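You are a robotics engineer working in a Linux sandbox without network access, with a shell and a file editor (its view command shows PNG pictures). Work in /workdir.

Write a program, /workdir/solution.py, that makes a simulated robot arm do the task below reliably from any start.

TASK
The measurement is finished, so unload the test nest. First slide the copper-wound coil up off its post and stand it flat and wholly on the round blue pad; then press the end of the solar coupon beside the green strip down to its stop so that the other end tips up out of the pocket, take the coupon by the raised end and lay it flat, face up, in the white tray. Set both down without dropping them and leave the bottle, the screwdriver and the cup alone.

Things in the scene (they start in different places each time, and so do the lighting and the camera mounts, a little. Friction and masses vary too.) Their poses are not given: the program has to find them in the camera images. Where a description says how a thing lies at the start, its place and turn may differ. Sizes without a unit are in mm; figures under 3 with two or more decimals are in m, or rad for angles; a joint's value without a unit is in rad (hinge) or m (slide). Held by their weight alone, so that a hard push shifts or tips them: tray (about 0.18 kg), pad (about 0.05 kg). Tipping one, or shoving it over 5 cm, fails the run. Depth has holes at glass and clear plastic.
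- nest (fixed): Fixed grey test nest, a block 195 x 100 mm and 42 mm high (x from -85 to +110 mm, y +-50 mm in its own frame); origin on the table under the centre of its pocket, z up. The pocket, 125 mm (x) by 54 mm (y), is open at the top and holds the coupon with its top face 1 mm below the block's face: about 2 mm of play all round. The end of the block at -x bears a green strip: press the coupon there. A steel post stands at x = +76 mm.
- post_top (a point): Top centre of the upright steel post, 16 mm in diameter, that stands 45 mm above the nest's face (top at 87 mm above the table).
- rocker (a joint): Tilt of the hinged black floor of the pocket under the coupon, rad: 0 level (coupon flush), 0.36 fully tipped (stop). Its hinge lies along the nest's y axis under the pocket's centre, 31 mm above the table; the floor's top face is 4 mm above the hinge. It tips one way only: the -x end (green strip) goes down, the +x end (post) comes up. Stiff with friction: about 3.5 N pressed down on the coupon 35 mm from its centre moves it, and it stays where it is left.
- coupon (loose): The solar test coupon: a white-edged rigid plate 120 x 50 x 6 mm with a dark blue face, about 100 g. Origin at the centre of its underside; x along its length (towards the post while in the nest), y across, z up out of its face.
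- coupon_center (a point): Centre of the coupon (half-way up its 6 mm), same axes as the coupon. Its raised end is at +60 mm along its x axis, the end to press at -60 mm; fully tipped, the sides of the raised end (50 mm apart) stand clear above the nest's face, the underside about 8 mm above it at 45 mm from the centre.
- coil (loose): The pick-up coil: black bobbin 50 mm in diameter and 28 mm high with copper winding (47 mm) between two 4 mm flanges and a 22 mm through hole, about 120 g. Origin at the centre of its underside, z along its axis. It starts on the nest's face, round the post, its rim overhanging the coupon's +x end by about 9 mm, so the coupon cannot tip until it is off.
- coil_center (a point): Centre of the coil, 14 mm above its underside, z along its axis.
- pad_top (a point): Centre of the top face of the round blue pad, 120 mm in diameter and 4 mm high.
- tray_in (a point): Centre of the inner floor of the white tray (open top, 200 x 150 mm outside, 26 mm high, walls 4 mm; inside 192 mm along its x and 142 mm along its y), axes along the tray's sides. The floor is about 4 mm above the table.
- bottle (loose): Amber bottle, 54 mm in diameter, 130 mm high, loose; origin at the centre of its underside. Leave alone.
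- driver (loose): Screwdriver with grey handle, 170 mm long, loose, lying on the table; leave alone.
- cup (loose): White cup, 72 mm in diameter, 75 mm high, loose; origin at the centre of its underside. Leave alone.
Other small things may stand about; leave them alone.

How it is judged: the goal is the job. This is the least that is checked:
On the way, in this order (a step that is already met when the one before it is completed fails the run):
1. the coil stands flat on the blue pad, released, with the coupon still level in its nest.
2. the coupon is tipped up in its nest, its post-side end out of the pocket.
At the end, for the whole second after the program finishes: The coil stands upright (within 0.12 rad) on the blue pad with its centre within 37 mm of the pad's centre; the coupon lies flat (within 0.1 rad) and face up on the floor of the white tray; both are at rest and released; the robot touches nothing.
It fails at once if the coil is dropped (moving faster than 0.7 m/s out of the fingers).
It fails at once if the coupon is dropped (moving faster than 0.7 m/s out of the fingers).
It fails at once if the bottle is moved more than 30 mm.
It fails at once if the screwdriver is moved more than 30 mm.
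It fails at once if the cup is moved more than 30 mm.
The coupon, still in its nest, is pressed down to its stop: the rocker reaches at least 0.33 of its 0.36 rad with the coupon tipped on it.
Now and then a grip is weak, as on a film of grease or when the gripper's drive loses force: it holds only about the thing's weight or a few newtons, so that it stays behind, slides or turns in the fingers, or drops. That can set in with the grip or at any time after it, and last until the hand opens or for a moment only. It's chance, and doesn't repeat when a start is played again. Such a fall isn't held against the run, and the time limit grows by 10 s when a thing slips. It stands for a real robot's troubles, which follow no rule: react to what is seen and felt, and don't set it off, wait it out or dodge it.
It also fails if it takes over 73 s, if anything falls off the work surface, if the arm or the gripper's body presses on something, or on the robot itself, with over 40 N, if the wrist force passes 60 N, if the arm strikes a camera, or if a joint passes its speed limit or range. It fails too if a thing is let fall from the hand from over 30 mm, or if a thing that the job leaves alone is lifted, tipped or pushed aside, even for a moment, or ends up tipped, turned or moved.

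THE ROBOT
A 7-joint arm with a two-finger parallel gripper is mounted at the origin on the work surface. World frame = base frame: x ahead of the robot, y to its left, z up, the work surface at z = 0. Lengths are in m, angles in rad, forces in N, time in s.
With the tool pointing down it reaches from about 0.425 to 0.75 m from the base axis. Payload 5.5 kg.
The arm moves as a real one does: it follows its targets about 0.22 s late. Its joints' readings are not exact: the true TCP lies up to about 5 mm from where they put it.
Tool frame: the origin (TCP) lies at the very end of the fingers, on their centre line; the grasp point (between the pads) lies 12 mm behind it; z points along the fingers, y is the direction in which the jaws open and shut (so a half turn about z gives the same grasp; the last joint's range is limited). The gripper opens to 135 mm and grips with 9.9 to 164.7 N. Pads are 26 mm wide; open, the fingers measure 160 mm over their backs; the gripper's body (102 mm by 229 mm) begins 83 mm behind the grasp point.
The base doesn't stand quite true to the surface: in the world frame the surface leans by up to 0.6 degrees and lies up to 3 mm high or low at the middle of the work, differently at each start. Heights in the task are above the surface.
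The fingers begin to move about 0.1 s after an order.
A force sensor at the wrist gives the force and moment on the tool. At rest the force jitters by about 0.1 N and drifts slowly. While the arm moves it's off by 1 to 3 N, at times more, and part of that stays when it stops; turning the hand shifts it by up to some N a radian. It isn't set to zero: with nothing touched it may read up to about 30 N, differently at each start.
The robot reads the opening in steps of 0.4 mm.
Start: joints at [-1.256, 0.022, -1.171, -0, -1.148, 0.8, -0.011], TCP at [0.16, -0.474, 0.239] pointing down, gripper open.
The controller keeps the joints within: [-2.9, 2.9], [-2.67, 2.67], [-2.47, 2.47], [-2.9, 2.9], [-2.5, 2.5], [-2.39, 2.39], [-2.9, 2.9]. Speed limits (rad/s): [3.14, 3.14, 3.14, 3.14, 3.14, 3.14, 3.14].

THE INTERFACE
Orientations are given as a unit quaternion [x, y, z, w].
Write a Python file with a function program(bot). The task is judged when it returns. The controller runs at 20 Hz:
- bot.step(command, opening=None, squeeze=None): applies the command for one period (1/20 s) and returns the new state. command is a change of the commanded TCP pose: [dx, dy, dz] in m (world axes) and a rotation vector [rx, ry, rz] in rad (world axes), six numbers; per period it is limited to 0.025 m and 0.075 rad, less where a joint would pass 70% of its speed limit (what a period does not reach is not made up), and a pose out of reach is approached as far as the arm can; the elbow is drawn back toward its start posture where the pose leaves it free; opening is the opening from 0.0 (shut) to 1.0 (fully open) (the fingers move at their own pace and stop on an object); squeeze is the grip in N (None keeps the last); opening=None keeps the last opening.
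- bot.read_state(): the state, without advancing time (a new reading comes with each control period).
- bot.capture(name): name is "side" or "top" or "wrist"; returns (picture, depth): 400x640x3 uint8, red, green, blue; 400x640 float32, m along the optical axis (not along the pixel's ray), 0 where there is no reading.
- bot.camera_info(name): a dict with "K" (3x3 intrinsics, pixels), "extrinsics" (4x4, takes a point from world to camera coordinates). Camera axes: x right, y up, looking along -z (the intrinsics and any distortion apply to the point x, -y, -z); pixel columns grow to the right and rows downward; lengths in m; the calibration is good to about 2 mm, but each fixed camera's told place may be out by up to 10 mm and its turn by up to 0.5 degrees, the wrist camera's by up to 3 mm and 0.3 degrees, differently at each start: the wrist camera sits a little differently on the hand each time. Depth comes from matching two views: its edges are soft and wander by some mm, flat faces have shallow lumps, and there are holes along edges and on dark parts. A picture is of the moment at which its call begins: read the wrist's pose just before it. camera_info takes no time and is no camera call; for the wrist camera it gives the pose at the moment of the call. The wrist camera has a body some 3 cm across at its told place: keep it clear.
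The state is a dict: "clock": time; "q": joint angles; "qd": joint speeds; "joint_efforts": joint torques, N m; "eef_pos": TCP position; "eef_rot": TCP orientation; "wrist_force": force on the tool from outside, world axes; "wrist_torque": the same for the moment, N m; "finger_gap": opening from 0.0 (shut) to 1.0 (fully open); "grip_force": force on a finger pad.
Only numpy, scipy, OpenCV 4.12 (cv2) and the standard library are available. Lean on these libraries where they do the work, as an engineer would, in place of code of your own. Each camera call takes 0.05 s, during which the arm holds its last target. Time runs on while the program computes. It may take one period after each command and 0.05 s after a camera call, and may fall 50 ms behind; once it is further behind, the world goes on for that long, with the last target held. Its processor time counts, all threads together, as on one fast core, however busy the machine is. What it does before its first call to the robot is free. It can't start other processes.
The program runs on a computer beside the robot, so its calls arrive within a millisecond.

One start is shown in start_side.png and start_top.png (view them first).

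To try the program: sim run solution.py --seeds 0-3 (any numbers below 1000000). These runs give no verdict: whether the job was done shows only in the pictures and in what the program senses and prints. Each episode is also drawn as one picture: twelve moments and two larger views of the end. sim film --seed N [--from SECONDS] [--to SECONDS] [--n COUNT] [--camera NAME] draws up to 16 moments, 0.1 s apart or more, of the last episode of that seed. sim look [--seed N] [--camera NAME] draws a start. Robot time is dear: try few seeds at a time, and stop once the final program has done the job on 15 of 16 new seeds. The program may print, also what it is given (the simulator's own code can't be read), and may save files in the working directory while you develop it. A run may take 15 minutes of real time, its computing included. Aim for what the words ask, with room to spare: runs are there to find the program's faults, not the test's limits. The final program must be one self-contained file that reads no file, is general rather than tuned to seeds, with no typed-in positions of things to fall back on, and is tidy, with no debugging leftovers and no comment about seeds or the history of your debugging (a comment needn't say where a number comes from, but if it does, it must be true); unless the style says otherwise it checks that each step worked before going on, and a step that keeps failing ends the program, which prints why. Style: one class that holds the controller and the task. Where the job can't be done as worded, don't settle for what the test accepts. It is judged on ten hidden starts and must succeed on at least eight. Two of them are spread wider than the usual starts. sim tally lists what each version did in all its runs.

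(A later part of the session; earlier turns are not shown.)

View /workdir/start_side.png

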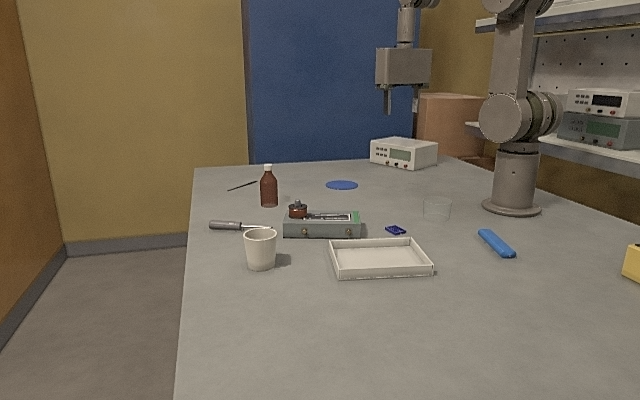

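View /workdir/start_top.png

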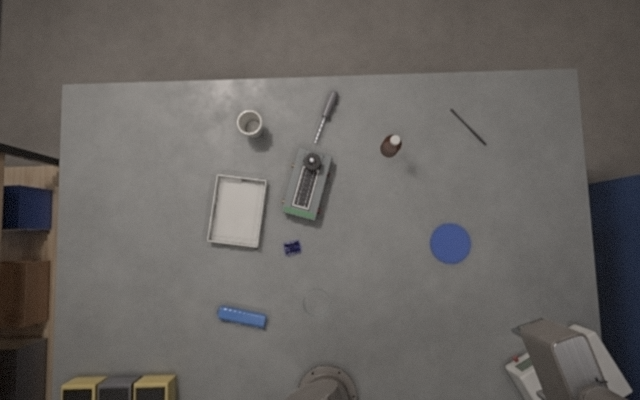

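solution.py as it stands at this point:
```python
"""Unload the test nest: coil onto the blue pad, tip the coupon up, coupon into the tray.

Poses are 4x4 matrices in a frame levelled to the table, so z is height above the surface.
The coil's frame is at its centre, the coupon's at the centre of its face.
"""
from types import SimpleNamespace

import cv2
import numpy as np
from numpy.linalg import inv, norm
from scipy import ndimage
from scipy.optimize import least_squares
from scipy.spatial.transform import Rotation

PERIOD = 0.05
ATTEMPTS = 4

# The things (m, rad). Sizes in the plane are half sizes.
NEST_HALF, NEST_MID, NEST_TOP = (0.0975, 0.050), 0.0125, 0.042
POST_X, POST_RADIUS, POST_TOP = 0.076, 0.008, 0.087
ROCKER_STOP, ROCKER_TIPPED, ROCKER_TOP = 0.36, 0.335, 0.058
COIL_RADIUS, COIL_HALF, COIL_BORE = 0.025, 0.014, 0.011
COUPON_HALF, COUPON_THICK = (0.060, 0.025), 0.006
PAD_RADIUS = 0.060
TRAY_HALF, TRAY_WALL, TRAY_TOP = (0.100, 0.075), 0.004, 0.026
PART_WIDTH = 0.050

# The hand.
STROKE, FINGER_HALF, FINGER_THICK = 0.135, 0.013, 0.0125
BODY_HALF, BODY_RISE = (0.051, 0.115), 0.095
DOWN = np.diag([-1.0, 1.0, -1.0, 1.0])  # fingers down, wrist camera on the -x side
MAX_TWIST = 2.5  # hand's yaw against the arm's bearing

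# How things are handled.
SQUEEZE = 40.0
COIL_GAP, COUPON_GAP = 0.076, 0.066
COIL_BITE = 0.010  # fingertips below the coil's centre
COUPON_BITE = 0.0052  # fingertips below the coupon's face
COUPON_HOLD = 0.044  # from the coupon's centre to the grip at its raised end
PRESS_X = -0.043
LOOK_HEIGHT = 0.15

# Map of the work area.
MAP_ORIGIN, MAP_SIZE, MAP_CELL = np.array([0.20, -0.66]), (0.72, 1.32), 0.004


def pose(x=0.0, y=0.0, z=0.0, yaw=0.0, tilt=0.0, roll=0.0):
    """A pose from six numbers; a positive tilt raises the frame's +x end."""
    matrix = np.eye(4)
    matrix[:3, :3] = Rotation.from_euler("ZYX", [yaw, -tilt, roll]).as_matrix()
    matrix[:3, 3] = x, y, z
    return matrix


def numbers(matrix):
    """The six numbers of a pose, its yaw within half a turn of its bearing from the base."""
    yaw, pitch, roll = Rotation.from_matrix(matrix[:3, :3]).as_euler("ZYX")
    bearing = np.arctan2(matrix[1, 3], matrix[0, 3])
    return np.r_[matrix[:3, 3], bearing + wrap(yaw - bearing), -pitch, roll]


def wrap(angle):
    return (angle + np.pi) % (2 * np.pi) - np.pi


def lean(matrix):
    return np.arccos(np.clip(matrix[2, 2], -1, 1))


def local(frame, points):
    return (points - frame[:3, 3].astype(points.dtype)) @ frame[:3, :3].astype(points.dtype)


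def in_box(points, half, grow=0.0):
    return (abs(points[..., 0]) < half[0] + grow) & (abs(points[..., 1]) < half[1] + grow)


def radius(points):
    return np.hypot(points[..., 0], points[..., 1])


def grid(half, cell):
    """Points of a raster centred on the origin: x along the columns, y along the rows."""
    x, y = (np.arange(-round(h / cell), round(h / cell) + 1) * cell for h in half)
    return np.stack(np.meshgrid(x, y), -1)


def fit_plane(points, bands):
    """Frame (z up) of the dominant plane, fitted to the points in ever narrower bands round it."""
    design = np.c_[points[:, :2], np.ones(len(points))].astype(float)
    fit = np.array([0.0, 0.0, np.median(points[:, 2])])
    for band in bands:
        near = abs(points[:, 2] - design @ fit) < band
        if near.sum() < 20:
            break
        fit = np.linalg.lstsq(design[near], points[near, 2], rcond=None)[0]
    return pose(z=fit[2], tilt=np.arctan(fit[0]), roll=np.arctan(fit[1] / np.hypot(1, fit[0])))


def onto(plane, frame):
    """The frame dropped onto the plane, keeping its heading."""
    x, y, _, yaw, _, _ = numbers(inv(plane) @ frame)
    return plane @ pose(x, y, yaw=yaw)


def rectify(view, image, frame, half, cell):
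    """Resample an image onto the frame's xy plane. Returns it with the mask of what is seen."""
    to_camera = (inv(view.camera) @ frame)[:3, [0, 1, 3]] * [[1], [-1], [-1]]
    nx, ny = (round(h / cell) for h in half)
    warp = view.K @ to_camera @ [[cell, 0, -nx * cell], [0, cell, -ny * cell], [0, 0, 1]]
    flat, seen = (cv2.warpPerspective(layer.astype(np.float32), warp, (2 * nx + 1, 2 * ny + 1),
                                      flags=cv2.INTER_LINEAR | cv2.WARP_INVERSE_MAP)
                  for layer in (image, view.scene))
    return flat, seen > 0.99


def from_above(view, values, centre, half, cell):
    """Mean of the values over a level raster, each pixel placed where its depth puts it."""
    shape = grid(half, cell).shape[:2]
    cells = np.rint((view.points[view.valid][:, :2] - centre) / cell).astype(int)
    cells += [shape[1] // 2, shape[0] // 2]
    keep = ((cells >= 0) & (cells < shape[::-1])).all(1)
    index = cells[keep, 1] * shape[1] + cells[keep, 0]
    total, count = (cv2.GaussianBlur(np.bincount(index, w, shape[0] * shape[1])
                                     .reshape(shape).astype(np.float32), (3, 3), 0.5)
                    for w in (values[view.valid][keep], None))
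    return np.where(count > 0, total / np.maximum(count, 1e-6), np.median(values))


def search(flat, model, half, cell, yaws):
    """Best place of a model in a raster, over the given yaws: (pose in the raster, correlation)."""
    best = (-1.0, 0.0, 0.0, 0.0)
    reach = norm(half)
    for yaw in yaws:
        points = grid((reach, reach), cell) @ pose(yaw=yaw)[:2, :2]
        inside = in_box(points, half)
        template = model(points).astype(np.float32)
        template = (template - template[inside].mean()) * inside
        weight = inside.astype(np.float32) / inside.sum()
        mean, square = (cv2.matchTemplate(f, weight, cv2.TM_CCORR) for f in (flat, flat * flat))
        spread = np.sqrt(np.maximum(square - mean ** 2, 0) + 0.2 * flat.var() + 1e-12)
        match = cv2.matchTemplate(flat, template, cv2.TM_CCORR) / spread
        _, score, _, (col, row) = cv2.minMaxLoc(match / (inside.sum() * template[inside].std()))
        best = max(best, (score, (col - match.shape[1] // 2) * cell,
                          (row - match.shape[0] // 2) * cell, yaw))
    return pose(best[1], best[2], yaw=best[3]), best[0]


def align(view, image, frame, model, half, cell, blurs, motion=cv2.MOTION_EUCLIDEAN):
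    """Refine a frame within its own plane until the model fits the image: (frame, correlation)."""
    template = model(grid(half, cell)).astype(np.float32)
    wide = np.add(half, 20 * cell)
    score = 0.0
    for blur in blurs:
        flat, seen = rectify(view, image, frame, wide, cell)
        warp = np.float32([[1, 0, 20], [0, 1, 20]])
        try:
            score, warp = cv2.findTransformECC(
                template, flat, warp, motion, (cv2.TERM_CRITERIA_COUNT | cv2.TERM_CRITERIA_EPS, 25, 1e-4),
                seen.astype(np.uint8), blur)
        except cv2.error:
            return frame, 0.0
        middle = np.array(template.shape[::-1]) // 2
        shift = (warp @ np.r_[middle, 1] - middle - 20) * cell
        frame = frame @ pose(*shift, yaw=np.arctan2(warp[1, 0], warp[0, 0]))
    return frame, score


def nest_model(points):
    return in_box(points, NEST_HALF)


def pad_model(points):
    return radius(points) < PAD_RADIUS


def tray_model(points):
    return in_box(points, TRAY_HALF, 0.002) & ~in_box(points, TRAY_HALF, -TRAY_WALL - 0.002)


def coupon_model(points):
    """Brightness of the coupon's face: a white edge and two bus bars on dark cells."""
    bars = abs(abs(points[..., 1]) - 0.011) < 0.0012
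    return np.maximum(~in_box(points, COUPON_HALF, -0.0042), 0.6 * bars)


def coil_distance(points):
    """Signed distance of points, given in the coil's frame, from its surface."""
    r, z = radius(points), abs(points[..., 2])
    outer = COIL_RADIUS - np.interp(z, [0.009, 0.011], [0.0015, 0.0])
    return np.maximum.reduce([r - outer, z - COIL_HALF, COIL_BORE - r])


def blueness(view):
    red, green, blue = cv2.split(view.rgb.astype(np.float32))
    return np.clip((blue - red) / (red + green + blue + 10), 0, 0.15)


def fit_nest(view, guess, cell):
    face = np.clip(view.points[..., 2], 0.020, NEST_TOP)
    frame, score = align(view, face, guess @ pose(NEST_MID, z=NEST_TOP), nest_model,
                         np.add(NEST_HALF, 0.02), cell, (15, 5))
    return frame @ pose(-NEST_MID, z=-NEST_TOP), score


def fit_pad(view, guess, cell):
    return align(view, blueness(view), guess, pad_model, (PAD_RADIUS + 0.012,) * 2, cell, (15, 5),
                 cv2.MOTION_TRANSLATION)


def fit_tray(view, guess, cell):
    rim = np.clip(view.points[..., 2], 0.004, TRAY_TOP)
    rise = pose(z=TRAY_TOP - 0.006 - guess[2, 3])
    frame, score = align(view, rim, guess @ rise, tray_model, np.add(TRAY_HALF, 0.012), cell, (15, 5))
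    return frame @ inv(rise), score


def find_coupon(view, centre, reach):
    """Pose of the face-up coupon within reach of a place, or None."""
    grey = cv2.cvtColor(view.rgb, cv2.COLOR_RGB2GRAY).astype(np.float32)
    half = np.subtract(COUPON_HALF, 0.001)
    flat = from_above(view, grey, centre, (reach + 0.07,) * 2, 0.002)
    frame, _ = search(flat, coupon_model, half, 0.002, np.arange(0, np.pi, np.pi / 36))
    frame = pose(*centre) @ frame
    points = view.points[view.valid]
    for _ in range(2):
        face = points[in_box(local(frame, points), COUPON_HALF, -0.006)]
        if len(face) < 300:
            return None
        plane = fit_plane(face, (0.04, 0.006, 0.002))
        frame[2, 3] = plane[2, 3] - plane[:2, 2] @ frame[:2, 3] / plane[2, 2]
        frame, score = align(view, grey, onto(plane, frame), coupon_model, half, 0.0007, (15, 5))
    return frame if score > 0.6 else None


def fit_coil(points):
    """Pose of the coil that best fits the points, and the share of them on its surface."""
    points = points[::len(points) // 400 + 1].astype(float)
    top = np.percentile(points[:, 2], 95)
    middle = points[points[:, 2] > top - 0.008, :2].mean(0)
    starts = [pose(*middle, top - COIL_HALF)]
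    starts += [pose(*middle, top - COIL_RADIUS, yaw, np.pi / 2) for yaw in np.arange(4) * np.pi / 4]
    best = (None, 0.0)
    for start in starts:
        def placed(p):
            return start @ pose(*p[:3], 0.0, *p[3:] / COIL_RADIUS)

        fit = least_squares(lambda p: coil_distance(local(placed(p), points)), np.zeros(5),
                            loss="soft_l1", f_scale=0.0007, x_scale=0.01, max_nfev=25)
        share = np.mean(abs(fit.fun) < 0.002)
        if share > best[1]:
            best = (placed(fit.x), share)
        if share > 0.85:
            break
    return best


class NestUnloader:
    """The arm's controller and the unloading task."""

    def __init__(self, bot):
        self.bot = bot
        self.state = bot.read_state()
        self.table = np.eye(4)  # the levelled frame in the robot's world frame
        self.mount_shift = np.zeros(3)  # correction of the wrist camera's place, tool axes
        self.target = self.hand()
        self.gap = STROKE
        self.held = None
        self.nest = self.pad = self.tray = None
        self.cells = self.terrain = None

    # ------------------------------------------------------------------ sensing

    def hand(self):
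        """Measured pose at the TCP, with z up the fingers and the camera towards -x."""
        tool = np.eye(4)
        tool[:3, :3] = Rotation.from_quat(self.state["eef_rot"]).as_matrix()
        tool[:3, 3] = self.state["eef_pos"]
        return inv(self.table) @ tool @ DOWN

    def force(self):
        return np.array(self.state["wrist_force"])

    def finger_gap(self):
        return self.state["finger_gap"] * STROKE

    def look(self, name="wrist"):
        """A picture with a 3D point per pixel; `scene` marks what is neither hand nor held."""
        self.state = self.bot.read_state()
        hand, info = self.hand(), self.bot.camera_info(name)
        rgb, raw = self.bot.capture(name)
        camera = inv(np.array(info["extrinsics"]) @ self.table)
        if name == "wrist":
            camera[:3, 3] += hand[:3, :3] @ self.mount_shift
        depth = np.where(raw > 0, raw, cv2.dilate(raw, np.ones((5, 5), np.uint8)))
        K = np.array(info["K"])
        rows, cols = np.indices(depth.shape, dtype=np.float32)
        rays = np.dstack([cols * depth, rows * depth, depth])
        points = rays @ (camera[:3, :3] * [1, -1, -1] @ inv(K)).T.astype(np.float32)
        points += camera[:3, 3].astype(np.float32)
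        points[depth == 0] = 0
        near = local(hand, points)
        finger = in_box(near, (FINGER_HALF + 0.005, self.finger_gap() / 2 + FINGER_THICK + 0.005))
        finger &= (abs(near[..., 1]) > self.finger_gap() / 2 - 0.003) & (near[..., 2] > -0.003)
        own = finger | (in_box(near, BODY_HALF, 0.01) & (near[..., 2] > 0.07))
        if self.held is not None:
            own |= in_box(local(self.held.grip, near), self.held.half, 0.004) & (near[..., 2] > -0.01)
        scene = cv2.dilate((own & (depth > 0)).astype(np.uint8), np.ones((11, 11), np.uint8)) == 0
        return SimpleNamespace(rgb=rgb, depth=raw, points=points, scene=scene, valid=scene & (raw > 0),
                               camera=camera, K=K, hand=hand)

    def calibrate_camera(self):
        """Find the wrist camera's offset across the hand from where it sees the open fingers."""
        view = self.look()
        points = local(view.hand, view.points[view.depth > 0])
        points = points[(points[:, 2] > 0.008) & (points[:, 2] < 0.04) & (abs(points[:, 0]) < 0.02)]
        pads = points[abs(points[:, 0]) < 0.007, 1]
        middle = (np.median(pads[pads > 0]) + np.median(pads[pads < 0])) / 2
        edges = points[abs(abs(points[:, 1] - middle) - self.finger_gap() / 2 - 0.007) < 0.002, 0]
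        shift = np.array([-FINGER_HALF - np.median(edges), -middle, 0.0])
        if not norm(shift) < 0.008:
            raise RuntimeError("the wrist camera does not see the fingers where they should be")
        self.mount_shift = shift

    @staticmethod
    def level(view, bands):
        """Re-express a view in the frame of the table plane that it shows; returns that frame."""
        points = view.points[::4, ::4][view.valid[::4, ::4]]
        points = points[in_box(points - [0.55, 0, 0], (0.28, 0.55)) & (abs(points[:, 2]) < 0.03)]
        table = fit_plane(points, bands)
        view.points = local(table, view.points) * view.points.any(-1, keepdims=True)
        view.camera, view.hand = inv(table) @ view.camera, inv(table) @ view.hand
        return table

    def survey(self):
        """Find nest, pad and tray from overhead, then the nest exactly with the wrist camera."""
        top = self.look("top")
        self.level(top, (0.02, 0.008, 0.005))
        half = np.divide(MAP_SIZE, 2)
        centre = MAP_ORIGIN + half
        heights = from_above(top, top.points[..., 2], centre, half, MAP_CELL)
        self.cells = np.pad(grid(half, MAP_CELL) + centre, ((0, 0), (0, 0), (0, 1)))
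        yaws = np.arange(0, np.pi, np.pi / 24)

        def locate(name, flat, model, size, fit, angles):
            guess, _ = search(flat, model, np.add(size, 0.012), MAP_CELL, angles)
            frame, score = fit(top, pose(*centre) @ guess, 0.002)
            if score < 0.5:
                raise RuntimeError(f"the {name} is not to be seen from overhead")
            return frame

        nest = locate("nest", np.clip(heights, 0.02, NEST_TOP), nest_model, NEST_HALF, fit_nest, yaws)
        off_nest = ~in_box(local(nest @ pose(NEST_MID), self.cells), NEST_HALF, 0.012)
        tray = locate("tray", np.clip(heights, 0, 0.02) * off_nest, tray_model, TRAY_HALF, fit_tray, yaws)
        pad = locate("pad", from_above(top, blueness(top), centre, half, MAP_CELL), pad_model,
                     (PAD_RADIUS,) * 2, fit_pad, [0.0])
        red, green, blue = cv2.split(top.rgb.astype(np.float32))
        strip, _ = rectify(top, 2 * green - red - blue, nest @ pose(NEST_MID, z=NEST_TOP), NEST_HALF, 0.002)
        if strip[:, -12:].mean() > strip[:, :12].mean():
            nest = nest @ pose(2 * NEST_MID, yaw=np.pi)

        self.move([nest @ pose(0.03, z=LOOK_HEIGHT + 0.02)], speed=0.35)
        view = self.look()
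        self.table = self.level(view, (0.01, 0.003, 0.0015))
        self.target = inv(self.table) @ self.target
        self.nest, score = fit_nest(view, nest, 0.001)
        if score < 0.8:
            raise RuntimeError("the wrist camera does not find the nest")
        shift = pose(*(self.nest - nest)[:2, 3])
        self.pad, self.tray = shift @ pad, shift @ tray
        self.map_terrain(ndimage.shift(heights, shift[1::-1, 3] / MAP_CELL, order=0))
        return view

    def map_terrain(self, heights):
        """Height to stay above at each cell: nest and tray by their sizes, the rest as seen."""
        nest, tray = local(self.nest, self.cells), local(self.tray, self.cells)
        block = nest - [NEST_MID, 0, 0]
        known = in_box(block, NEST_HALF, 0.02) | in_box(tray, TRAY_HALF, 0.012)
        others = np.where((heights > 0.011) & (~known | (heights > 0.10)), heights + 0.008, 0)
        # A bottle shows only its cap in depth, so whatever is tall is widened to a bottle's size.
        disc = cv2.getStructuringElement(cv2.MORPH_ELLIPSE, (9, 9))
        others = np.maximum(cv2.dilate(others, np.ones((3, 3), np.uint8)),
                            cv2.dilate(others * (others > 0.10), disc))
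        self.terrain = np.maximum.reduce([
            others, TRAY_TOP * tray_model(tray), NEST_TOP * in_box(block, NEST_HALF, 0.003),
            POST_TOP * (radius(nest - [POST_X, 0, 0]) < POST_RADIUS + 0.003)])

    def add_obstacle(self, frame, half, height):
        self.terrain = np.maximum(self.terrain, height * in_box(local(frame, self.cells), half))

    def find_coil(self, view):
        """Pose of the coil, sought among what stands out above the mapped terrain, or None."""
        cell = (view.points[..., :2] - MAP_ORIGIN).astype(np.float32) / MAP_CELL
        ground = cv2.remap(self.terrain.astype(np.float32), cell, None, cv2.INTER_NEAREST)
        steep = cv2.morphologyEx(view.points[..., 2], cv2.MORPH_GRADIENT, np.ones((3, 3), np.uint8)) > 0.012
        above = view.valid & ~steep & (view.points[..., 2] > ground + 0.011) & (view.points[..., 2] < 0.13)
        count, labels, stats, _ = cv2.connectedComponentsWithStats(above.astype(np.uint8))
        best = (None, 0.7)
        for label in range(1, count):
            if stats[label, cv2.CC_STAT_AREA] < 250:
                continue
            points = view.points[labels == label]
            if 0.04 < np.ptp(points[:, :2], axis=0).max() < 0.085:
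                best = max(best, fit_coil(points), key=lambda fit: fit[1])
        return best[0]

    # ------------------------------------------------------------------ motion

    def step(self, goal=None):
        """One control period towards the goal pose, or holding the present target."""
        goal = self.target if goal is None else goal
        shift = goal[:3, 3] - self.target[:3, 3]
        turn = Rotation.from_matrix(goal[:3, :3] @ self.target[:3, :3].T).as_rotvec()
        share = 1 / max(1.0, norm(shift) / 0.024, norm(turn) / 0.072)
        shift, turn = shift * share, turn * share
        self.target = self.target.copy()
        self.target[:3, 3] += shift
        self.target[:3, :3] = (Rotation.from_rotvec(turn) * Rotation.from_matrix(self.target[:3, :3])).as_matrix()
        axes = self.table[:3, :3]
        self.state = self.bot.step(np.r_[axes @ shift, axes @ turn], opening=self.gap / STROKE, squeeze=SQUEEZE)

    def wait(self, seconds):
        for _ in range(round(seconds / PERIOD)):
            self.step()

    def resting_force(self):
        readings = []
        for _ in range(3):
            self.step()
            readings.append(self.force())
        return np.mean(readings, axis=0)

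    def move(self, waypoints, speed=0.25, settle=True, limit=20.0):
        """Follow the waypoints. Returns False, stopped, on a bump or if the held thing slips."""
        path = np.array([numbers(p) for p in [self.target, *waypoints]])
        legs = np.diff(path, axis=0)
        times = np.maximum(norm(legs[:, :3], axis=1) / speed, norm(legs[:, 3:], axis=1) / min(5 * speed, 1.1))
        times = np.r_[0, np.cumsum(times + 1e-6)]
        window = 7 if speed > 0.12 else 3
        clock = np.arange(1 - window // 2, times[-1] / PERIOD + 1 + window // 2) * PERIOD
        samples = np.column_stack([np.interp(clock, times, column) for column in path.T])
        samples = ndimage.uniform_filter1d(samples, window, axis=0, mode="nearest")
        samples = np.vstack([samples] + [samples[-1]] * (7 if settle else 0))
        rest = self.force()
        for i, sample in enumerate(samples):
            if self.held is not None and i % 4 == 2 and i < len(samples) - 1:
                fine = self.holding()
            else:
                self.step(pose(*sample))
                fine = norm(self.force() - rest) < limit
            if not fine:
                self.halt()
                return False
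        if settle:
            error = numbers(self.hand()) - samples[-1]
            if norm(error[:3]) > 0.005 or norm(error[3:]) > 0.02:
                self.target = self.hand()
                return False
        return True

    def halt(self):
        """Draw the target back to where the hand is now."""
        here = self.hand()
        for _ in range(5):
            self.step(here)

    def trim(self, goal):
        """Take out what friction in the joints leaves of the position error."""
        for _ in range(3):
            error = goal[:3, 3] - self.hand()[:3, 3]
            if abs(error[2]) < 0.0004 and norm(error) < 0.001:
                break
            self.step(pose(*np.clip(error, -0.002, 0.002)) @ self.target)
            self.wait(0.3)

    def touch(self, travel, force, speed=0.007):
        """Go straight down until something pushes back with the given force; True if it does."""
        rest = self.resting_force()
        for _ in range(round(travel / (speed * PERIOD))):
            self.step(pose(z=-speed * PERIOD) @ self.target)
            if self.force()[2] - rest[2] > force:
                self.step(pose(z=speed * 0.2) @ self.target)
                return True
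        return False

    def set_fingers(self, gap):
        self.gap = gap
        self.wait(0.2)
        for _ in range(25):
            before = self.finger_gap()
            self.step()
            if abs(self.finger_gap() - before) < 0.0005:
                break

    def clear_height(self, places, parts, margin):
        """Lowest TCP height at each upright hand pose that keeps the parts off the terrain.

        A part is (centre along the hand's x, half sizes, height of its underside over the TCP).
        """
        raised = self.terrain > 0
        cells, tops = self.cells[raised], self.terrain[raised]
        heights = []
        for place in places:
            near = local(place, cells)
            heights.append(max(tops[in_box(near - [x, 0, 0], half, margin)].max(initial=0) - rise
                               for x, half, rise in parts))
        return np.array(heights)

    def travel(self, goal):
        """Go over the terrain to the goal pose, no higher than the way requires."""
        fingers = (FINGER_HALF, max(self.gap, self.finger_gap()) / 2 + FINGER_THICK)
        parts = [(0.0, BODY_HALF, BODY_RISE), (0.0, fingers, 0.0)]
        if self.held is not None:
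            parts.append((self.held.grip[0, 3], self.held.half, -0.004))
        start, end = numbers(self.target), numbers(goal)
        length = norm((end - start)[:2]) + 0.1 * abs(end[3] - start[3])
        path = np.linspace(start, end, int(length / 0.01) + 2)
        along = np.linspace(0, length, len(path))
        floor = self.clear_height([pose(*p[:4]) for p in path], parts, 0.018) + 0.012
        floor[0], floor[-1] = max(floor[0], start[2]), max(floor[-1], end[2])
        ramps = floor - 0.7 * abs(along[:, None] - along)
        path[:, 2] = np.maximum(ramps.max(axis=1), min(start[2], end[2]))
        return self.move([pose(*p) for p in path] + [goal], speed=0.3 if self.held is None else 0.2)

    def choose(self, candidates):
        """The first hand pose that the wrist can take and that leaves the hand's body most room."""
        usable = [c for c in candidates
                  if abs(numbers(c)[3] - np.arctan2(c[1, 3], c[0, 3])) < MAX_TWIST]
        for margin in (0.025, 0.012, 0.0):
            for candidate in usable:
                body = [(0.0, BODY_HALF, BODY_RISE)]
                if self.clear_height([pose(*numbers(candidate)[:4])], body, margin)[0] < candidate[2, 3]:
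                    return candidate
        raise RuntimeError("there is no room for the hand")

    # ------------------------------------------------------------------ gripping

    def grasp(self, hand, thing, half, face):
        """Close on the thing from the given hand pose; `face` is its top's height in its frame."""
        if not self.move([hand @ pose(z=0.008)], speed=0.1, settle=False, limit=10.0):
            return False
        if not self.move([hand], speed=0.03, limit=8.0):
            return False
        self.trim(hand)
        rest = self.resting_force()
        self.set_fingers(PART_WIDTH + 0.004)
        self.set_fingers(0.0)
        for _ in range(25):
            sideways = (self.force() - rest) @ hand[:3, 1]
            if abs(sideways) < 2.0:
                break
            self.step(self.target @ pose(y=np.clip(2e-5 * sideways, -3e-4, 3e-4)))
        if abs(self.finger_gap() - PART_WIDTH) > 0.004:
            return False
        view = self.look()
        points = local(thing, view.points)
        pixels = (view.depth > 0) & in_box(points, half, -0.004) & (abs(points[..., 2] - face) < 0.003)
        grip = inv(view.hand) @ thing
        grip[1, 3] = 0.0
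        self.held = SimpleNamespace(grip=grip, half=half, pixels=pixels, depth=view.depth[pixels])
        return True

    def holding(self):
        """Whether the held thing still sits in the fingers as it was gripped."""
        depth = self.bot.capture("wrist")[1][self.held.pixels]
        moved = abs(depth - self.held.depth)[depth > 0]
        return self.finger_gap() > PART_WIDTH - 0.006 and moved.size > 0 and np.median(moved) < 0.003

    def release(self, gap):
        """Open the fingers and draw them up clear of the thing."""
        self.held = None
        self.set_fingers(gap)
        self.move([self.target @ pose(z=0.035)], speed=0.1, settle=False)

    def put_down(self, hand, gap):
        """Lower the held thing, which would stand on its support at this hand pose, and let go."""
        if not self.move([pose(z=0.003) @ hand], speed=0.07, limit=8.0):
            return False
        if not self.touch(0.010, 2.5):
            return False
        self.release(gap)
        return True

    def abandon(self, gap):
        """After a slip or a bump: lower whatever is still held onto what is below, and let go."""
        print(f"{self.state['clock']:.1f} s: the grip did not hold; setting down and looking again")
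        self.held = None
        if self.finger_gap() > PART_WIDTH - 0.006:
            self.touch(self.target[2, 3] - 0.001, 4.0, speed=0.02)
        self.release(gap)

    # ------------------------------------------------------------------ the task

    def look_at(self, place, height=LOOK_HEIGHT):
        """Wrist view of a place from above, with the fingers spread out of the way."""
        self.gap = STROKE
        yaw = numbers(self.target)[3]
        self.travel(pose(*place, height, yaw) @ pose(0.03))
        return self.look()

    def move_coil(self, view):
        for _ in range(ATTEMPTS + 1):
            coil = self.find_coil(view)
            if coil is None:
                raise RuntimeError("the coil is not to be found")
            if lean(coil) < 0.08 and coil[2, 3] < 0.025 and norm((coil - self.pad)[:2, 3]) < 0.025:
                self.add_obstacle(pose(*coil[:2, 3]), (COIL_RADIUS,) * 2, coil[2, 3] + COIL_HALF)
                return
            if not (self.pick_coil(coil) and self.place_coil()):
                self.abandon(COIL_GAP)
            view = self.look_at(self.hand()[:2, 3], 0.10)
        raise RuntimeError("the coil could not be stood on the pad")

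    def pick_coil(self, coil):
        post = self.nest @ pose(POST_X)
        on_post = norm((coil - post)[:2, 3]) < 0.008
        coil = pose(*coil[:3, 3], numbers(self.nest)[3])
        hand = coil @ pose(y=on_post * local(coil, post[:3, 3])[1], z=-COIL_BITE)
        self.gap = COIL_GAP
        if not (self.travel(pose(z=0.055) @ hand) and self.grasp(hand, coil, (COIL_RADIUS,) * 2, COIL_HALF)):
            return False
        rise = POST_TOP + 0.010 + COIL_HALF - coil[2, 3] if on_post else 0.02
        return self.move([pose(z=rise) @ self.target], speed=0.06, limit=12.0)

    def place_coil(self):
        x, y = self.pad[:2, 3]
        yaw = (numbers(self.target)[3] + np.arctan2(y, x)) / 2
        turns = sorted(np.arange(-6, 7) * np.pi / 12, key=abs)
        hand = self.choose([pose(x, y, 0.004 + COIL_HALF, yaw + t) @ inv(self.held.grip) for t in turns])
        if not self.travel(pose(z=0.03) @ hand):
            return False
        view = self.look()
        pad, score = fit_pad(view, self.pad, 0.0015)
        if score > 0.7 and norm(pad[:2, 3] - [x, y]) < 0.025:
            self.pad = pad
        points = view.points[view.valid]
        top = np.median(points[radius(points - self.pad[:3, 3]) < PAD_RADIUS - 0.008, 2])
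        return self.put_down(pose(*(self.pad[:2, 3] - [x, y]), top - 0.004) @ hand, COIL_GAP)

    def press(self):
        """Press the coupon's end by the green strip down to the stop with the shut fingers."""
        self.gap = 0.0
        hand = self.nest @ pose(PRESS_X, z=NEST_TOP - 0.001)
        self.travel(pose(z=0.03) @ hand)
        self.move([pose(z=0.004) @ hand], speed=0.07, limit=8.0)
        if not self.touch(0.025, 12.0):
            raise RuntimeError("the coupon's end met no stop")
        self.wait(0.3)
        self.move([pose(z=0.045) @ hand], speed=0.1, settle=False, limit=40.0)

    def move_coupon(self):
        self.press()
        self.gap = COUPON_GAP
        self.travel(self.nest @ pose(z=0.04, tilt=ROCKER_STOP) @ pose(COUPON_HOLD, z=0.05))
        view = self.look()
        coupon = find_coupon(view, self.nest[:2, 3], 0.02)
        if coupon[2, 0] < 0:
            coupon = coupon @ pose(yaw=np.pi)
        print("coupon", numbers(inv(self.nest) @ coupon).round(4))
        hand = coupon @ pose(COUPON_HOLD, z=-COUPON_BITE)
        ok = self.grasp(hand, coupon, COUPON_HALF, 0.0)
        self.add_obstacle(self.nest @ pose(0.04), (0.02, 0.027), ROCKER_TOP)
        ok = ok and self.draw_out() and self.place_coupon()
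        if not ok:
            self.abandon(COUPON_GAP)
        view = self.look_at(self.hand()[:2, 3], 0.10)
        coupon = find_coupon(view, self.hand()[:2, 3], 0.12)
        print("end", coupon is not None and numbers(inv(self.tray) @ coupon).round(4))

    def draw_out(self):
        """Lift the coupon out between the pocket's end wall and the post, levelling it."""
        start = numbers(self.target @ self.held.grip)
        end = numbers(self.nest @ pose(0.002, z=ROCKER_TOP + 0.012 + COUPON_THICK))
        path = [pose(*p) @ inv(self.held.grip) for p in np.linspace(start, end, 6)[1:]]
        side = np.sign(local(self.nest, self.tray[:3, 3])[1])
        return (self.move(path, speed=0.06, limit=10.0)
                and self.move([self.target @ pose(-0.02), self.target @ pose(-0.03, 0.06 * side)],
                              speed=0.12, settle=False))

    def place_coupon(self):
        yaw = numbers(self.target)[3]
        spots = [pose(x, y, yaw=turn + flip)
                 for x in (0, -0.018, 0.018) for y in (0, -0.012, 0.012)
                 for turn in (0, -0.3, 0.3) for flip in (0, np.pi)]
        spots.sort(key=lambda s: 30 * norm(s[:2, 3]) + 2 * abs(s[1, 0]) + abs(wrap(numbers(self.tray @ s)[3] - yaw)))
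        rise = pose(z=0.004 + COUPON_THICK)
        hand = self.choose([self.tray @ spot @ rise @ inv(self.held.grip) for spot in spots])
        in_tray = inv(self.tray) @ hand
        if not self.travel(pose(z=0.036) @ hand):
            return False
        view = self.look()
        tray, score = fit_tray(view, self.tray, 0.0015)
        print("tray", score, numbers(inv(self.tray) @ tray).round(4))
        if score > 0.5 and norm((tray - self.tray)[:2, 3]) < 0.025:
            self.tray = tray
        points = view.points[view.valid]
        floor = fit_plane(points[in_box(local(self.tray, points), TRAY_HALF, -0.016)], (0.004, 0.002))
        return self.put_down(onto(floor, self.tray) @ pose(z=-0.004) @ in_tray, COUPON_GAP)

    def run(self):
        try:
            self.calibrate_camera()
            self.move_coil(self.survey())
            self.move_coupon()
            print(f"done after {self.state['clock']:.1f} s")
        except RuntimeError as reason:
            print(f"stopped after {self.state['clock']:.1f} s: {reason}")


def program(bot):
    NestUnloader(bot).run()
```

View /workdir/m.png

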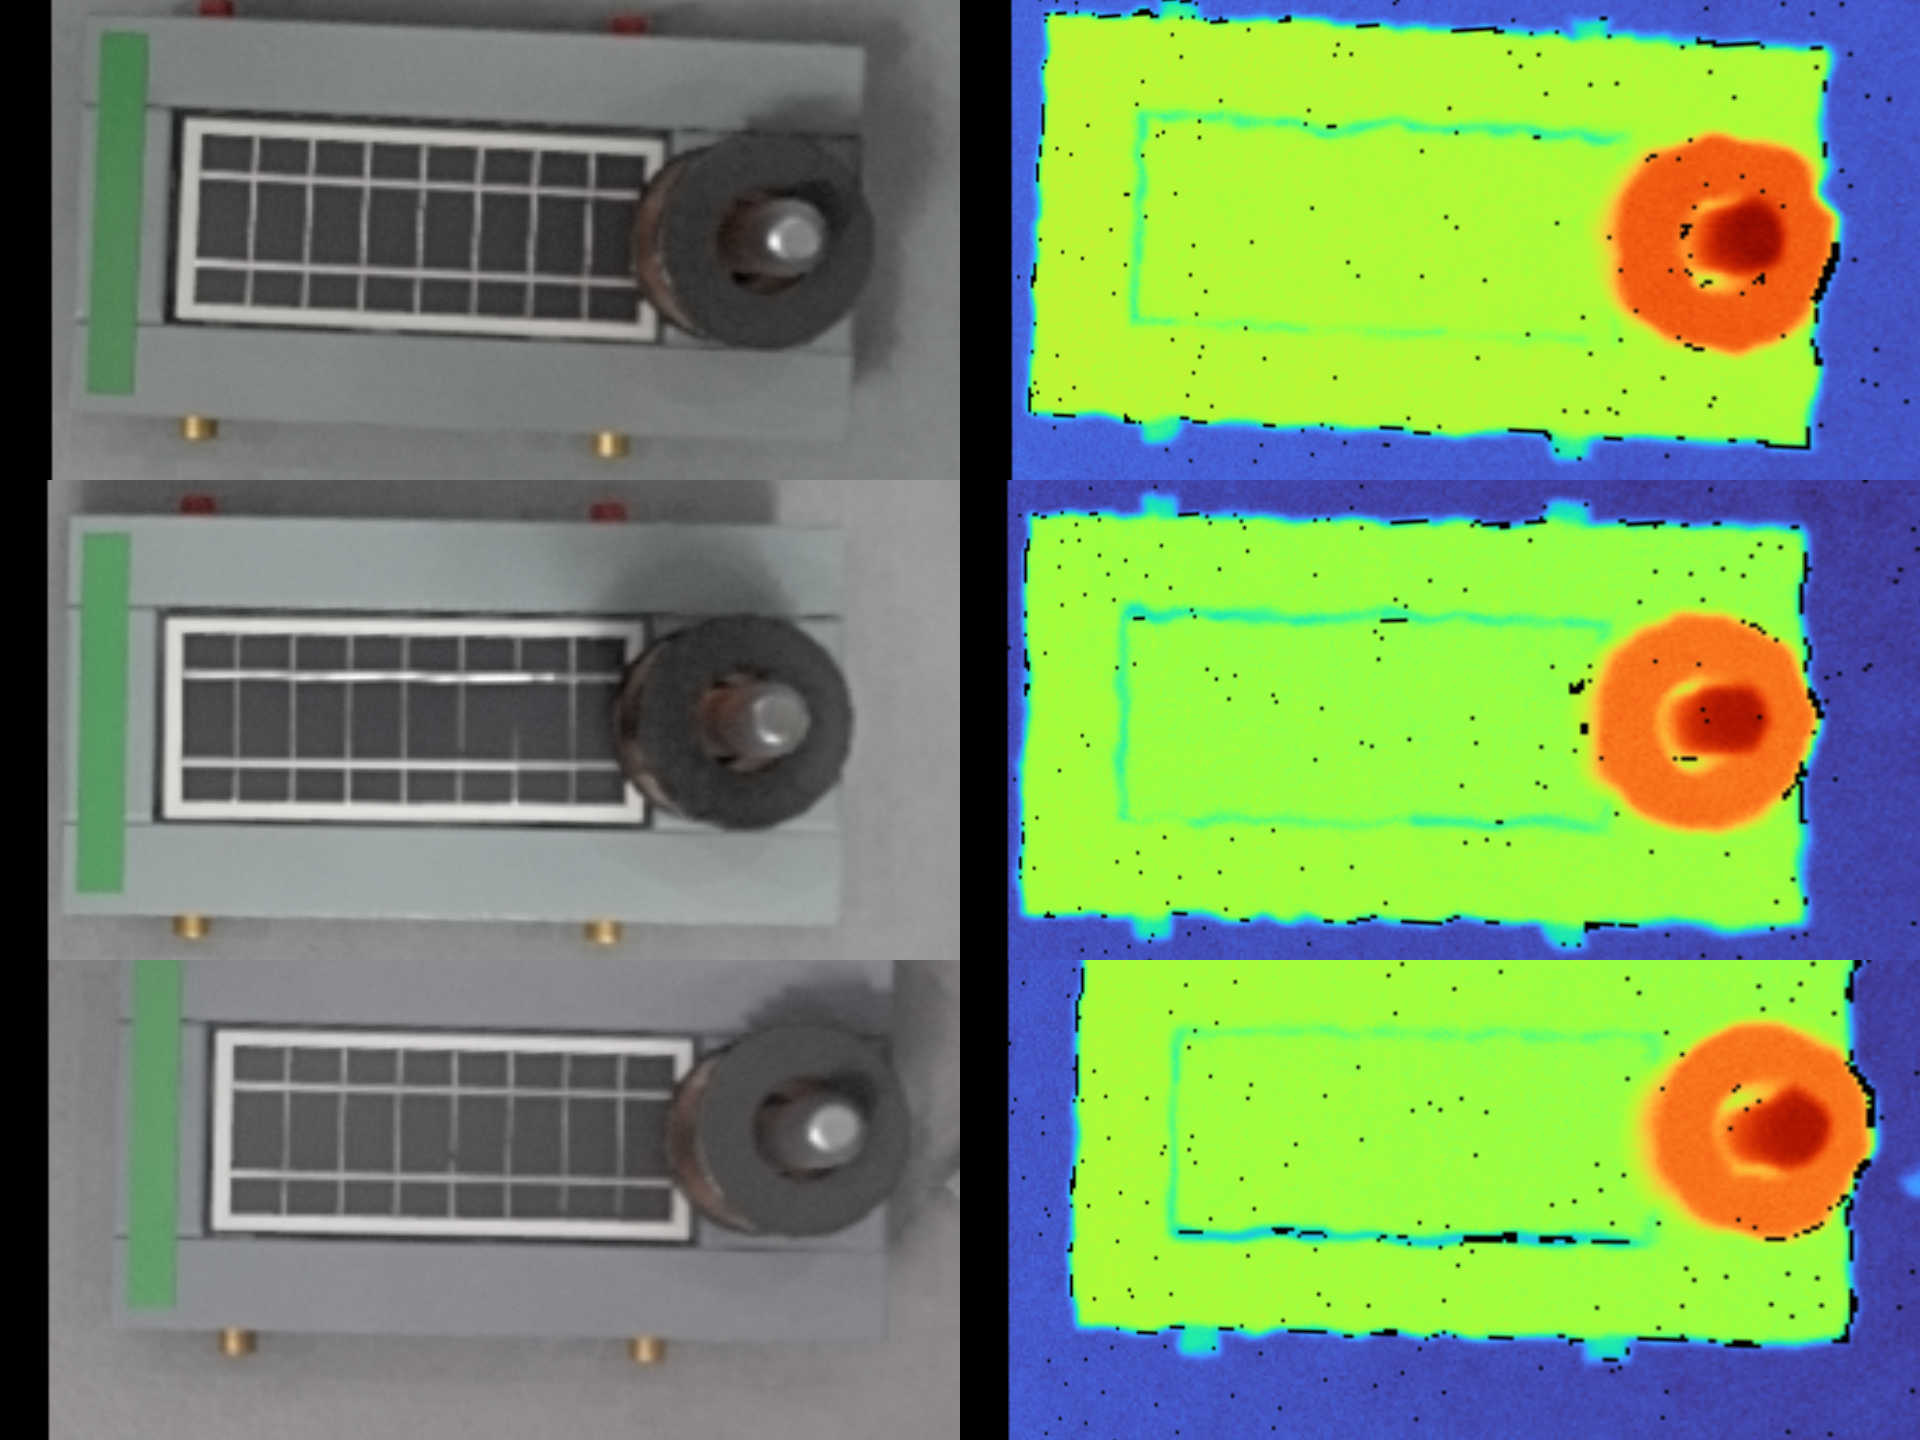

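```bash
cd /workdir; python3 - <<'E'
s=open('solution.py').read()
s=s.replace("weight = inside.astype(np.float32) / inside.sum()","weight = (inside / inside.sum()).astype(np.float32)")
s=s.replace("        self.level(top, (0.02, 0.008, 0.005))\n","        self.level(top, (0.02, 0.008, 0.005))\n        top.valid &= top.points[..., 2] < 0.2  # anything higher is the arm\n")
open('solution.py','w').write(s)
E
OMP_NUM_THREADS=1 python3 off.py
```

```text
shift [-0.0017 -0.001   0.    ] 0.03179161399999997
   align nest_model 0.959 [-0.0136  0.0002  0.      6.2393 -0.      0.    ]
   align tray_model 0.664 [-0.0009  0.0008  0.      0.0583 -0.      0.    ]
   align pad_model 0.991 [-0.0001  0.002   0.      0.     -0.      0.    ]
top time 0.20231677600000003
   align nest_model 0.977 [-0.0055 -0.0041  0.      0.0312 -0.      0.    ]
0.24554324999999994 [ 0.4993  0.0013 -0.     -0.5362 -0.      0.    ] [ 0.5728  0.2292  0.     -0.     -0.      0.    ] [ 0.4456 -0.2098 -0.     -3.3451 -0.      0.    ]
   coil 956 0.9623824451410659
   align coupon_model 0.871 [-0.0001 -0.0002 -0.     -0.0065 -0.      0.    ]
   align coupon_model 0.871 [-0. -0.  0. -0. -0.  0.]
0 [ 0.0767  0.0013  0.0561  0.5362 -0.0068 -0.0079] [ 0.0001  0.0002  0.0414  3.1477 -0.0009 -0.0009] 0.015414641999999978 0.09462967199999994
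   coil 1746 0.9914285714285714
   align coupon_model 0.856 [-0.0002 -0.0003  0.     -0.0075 -0.      0.    ]
   align coupon_model 0.856 [ 0.  0.  0.  0. -0. -0.]
1 [ 0.0763  0.0014  0.0561  0.5362 -0.0066  0.0047] [ 0.0001  0.0003  0.0415  3.1468 -0.0009 -0.0022] 0.01270326799999999 0.09152748
   coil 1219 0.9934426229508196
   align coupon_model 0.855 [-0.0001 -0.0003  0.     -0.0075 -0.      0.    ]
   align coupon_model 0.855 [-0.  0.  0.  0. -0.  0.]
2 [0.0764 0.0006 0.0562 0.5362 0.0009 0.0058] [ 0.0001  0.0003  0.0415  3.1468 -0.001  -0.0015] 0.01370647199999997 0.09102332000000002
   coil 1567 0.673469387755102
   align coupon_model 0.838 [ 0.0007  0.     -0.     -0.0103 -0.      0.    ]
   align coupon_model 0.838 [-0.  0.  0. -0. -0. -0.]
3 False [-0.0007 -0.      0.0411 -3.1393 -0.0017  0.0016] 0.05367072400000006 0.0964769339999999
   align pad_model 0.981 [-0.0032 -0.0007  0.      0.     -0.      0.    ]
   align tray_model 0.913 [-0.0032 -0.0022  0.      0.021  -0.      0.    ]
shift [-0.0019 -0.0006  0.    ] 0.01631115300000019
   align nest_model 0.953 [-0.0139  0.0003  0.      0.049  -0.      0.    ]
   align tray_model 0.725 [-0.0017  0.0065  0.     -0.049  -0.      0.    ]
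   align pad_model 0.982 [ 0.0014  0.0008  0.      0.     -0.      0.    ]
top time 0.19010369700000007
   align nest_model 0.983 [-0.0098  0.      0.     -0.0009 -0.      0.    ]
0.2300596570000002 [ 0.4911  0.0773  0.     -0.0828 -0.      0.    ] [ 0.4756  0.3096  0.     -0.     -0.      0.    ] [ 0.6357 -0.277  -0.      0.0819 -0.      0.    ]
   coil 980 0.9785932721712538
   align coupon_model 0.858 [ 0.0001 -0.      0.     -0.0029 -0.      0.    ]
   align coupon_model 0.858 [ 0.  0.  0. -0. -0. -0.]
0 [ 0.0765 -0.0001  0.0557  0.0828  0.0071 -0.0146] [-0.0001  0.      0.0412  3.1342 -0.0011  0.004 ] 0.016090159999999853 0.09300703399999999
   coil 1728 0.9826589595375722
   align coupon_model 0.843 [ 0.      0.0004  0.     -0.0037 -0.      0.    ]
   align coupon_model 0.843 [-0. -0.  0.  0. -0.  0.]
1 [ 0.076   0.0009  0.0558  0.0828  0.0015 -0.0115] [-0.     -0.0004  0.0411 -3.1498 -0.0008 -0.    ] 0.011919517000000157 0.09180942999999986
   coil 1416 0.9971751412429378
   align coupon_model 0.852 [ 0.      0.0004  0.     -0.0037 -0.      0.    ]
   align coupon_model 0.852 [ 0. -0.  0.  0. -0.  0.]
2 [ 0.0761 -0.0006  0.0559  0.0828  0.0053  0.0022] [-0.     -0.0004  0.0411 -3.1498 -0.001  -0.0026] 0.011214017000000132 0.08938998799999998
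   coil 1566 0.6836734693877551
   coil 568 0.6373239436619719
   align coupon_model 0.824 [ 0.0005  0.0006  0.     -0.0047 -0.      0.    ]
   align coupon_model 0.824 [ 0.     -0.      0.     -0.0001 -0.     -0.    ]
3 False [-0.0005 -0.0006  0.0408 -3.1508  0.0023  0.0052] 0.09438803100000004 0.09610463299999994
   align pad_model 0.99 [-0.0022 -0.0012  0.      0.     -0.      0.    ]
   align tray_model 0.932 [-0.     -0.0029  0.      0.0084 -0.      0.    ]
shift [-0.0008  0.0019  0.    ] 0.014489272000000053
   align nest_model 0.955 [-0.0152 -0.0011  0.     -0.0298 -0.      0.    ]
   align tray_model 0.596 [-0.0007 -0.0025  0.     -0.0369 -0.      0.    ]
   align pad_model 0.989 [ 0.0017  0.0008  0.      0.     -0.      0.    ]
top time 0.16938446099999993
   align nest_model 0.973 [ 0.0044 -0.014   0.      0.018  -0.      0.    ]
0.20603827899999994 [ 0.609   0.0625  0.      0.25   -0.      0.    ] [ 0.5533 -0.384   0.     -0.     -0.      0.    ] [ 0.5908  0.3167  0.     -0.0369 -0.      0.    ]
   coil 944 0.9650793650793651
   coil 979 0.5871559633027523
   align coupon_model 0.896 [-0.0007 -0.0006  0.     -0.0127 -0.      0.    ]
   align coupon_model 0.896 [ 0.     -0.      0.     -0.0001 -0.     -0.    ]
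0 [ 0.0757 -0.0009  0.0556 -0.25    0.0051 -0.0058] [-0.0007 -0.0006  0.041  -0.001   0.0029 -0.0035] 0.05460879099999971 0.09391976099999999
   coil 1589 0.9849246231155779
   align coupon_model 0.875 [-0.0009 -0.0008  0.     -0.0135 -0.      0.    ]
   align coupon_model 0.875 [ 0. -0.  0. -0. -0. -0.]
1 [ 0.0758 -0.0024  0.0553 -0.25   -0.001   0.0022] [-0.0008 -0.0008  0.0407 -0.0018  0.0002  0.0018] 0.014702672000000305 0.09713215699999989
   coil 392 0.8979591836734694
   coil 1156 0.9974093264248705
   align coupon_model 0.877 [-0.0008 -0.0008  0.     -0.0136 -0.      0.    ]
   align coupon_model 0.877 [ 0. -0.  0. -0. -0.  0.]
2 [ 0.0755 -0.0008  0.055  -0.25   -0.0125 -0.0078] [-0.0008 -0.0008  0.0407 -0.0019  0.0016  0.0003] 0.03184427299999992 0.10045760700000006
   coil 1423 0.6741573033707865
   coil 1086 0.712707182320442
   align coupon_model 0.866 [ 0.0006  0.0008 -0.     -0.0153 -0.      0.    ]
   align coupon_model 0.866 [-0.      0.      0.      0.0001 -0.      0.    ]
3 [ 0.1032 -0.2937  0.0513 -4.177   1.5083 -0.3354] [-0.0018 -0.0006  0.0407 -0.0035  0.0018 -0.0028] 0.090560639 0.09361599200000015
   align pad_model 0.985 [-0.001   0.0045  0.      0.     -0.      0.    ]
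   align tray_model 0.925 [-0.0046 -0.0049  0.      0.0228 -0.      0.    ]
```

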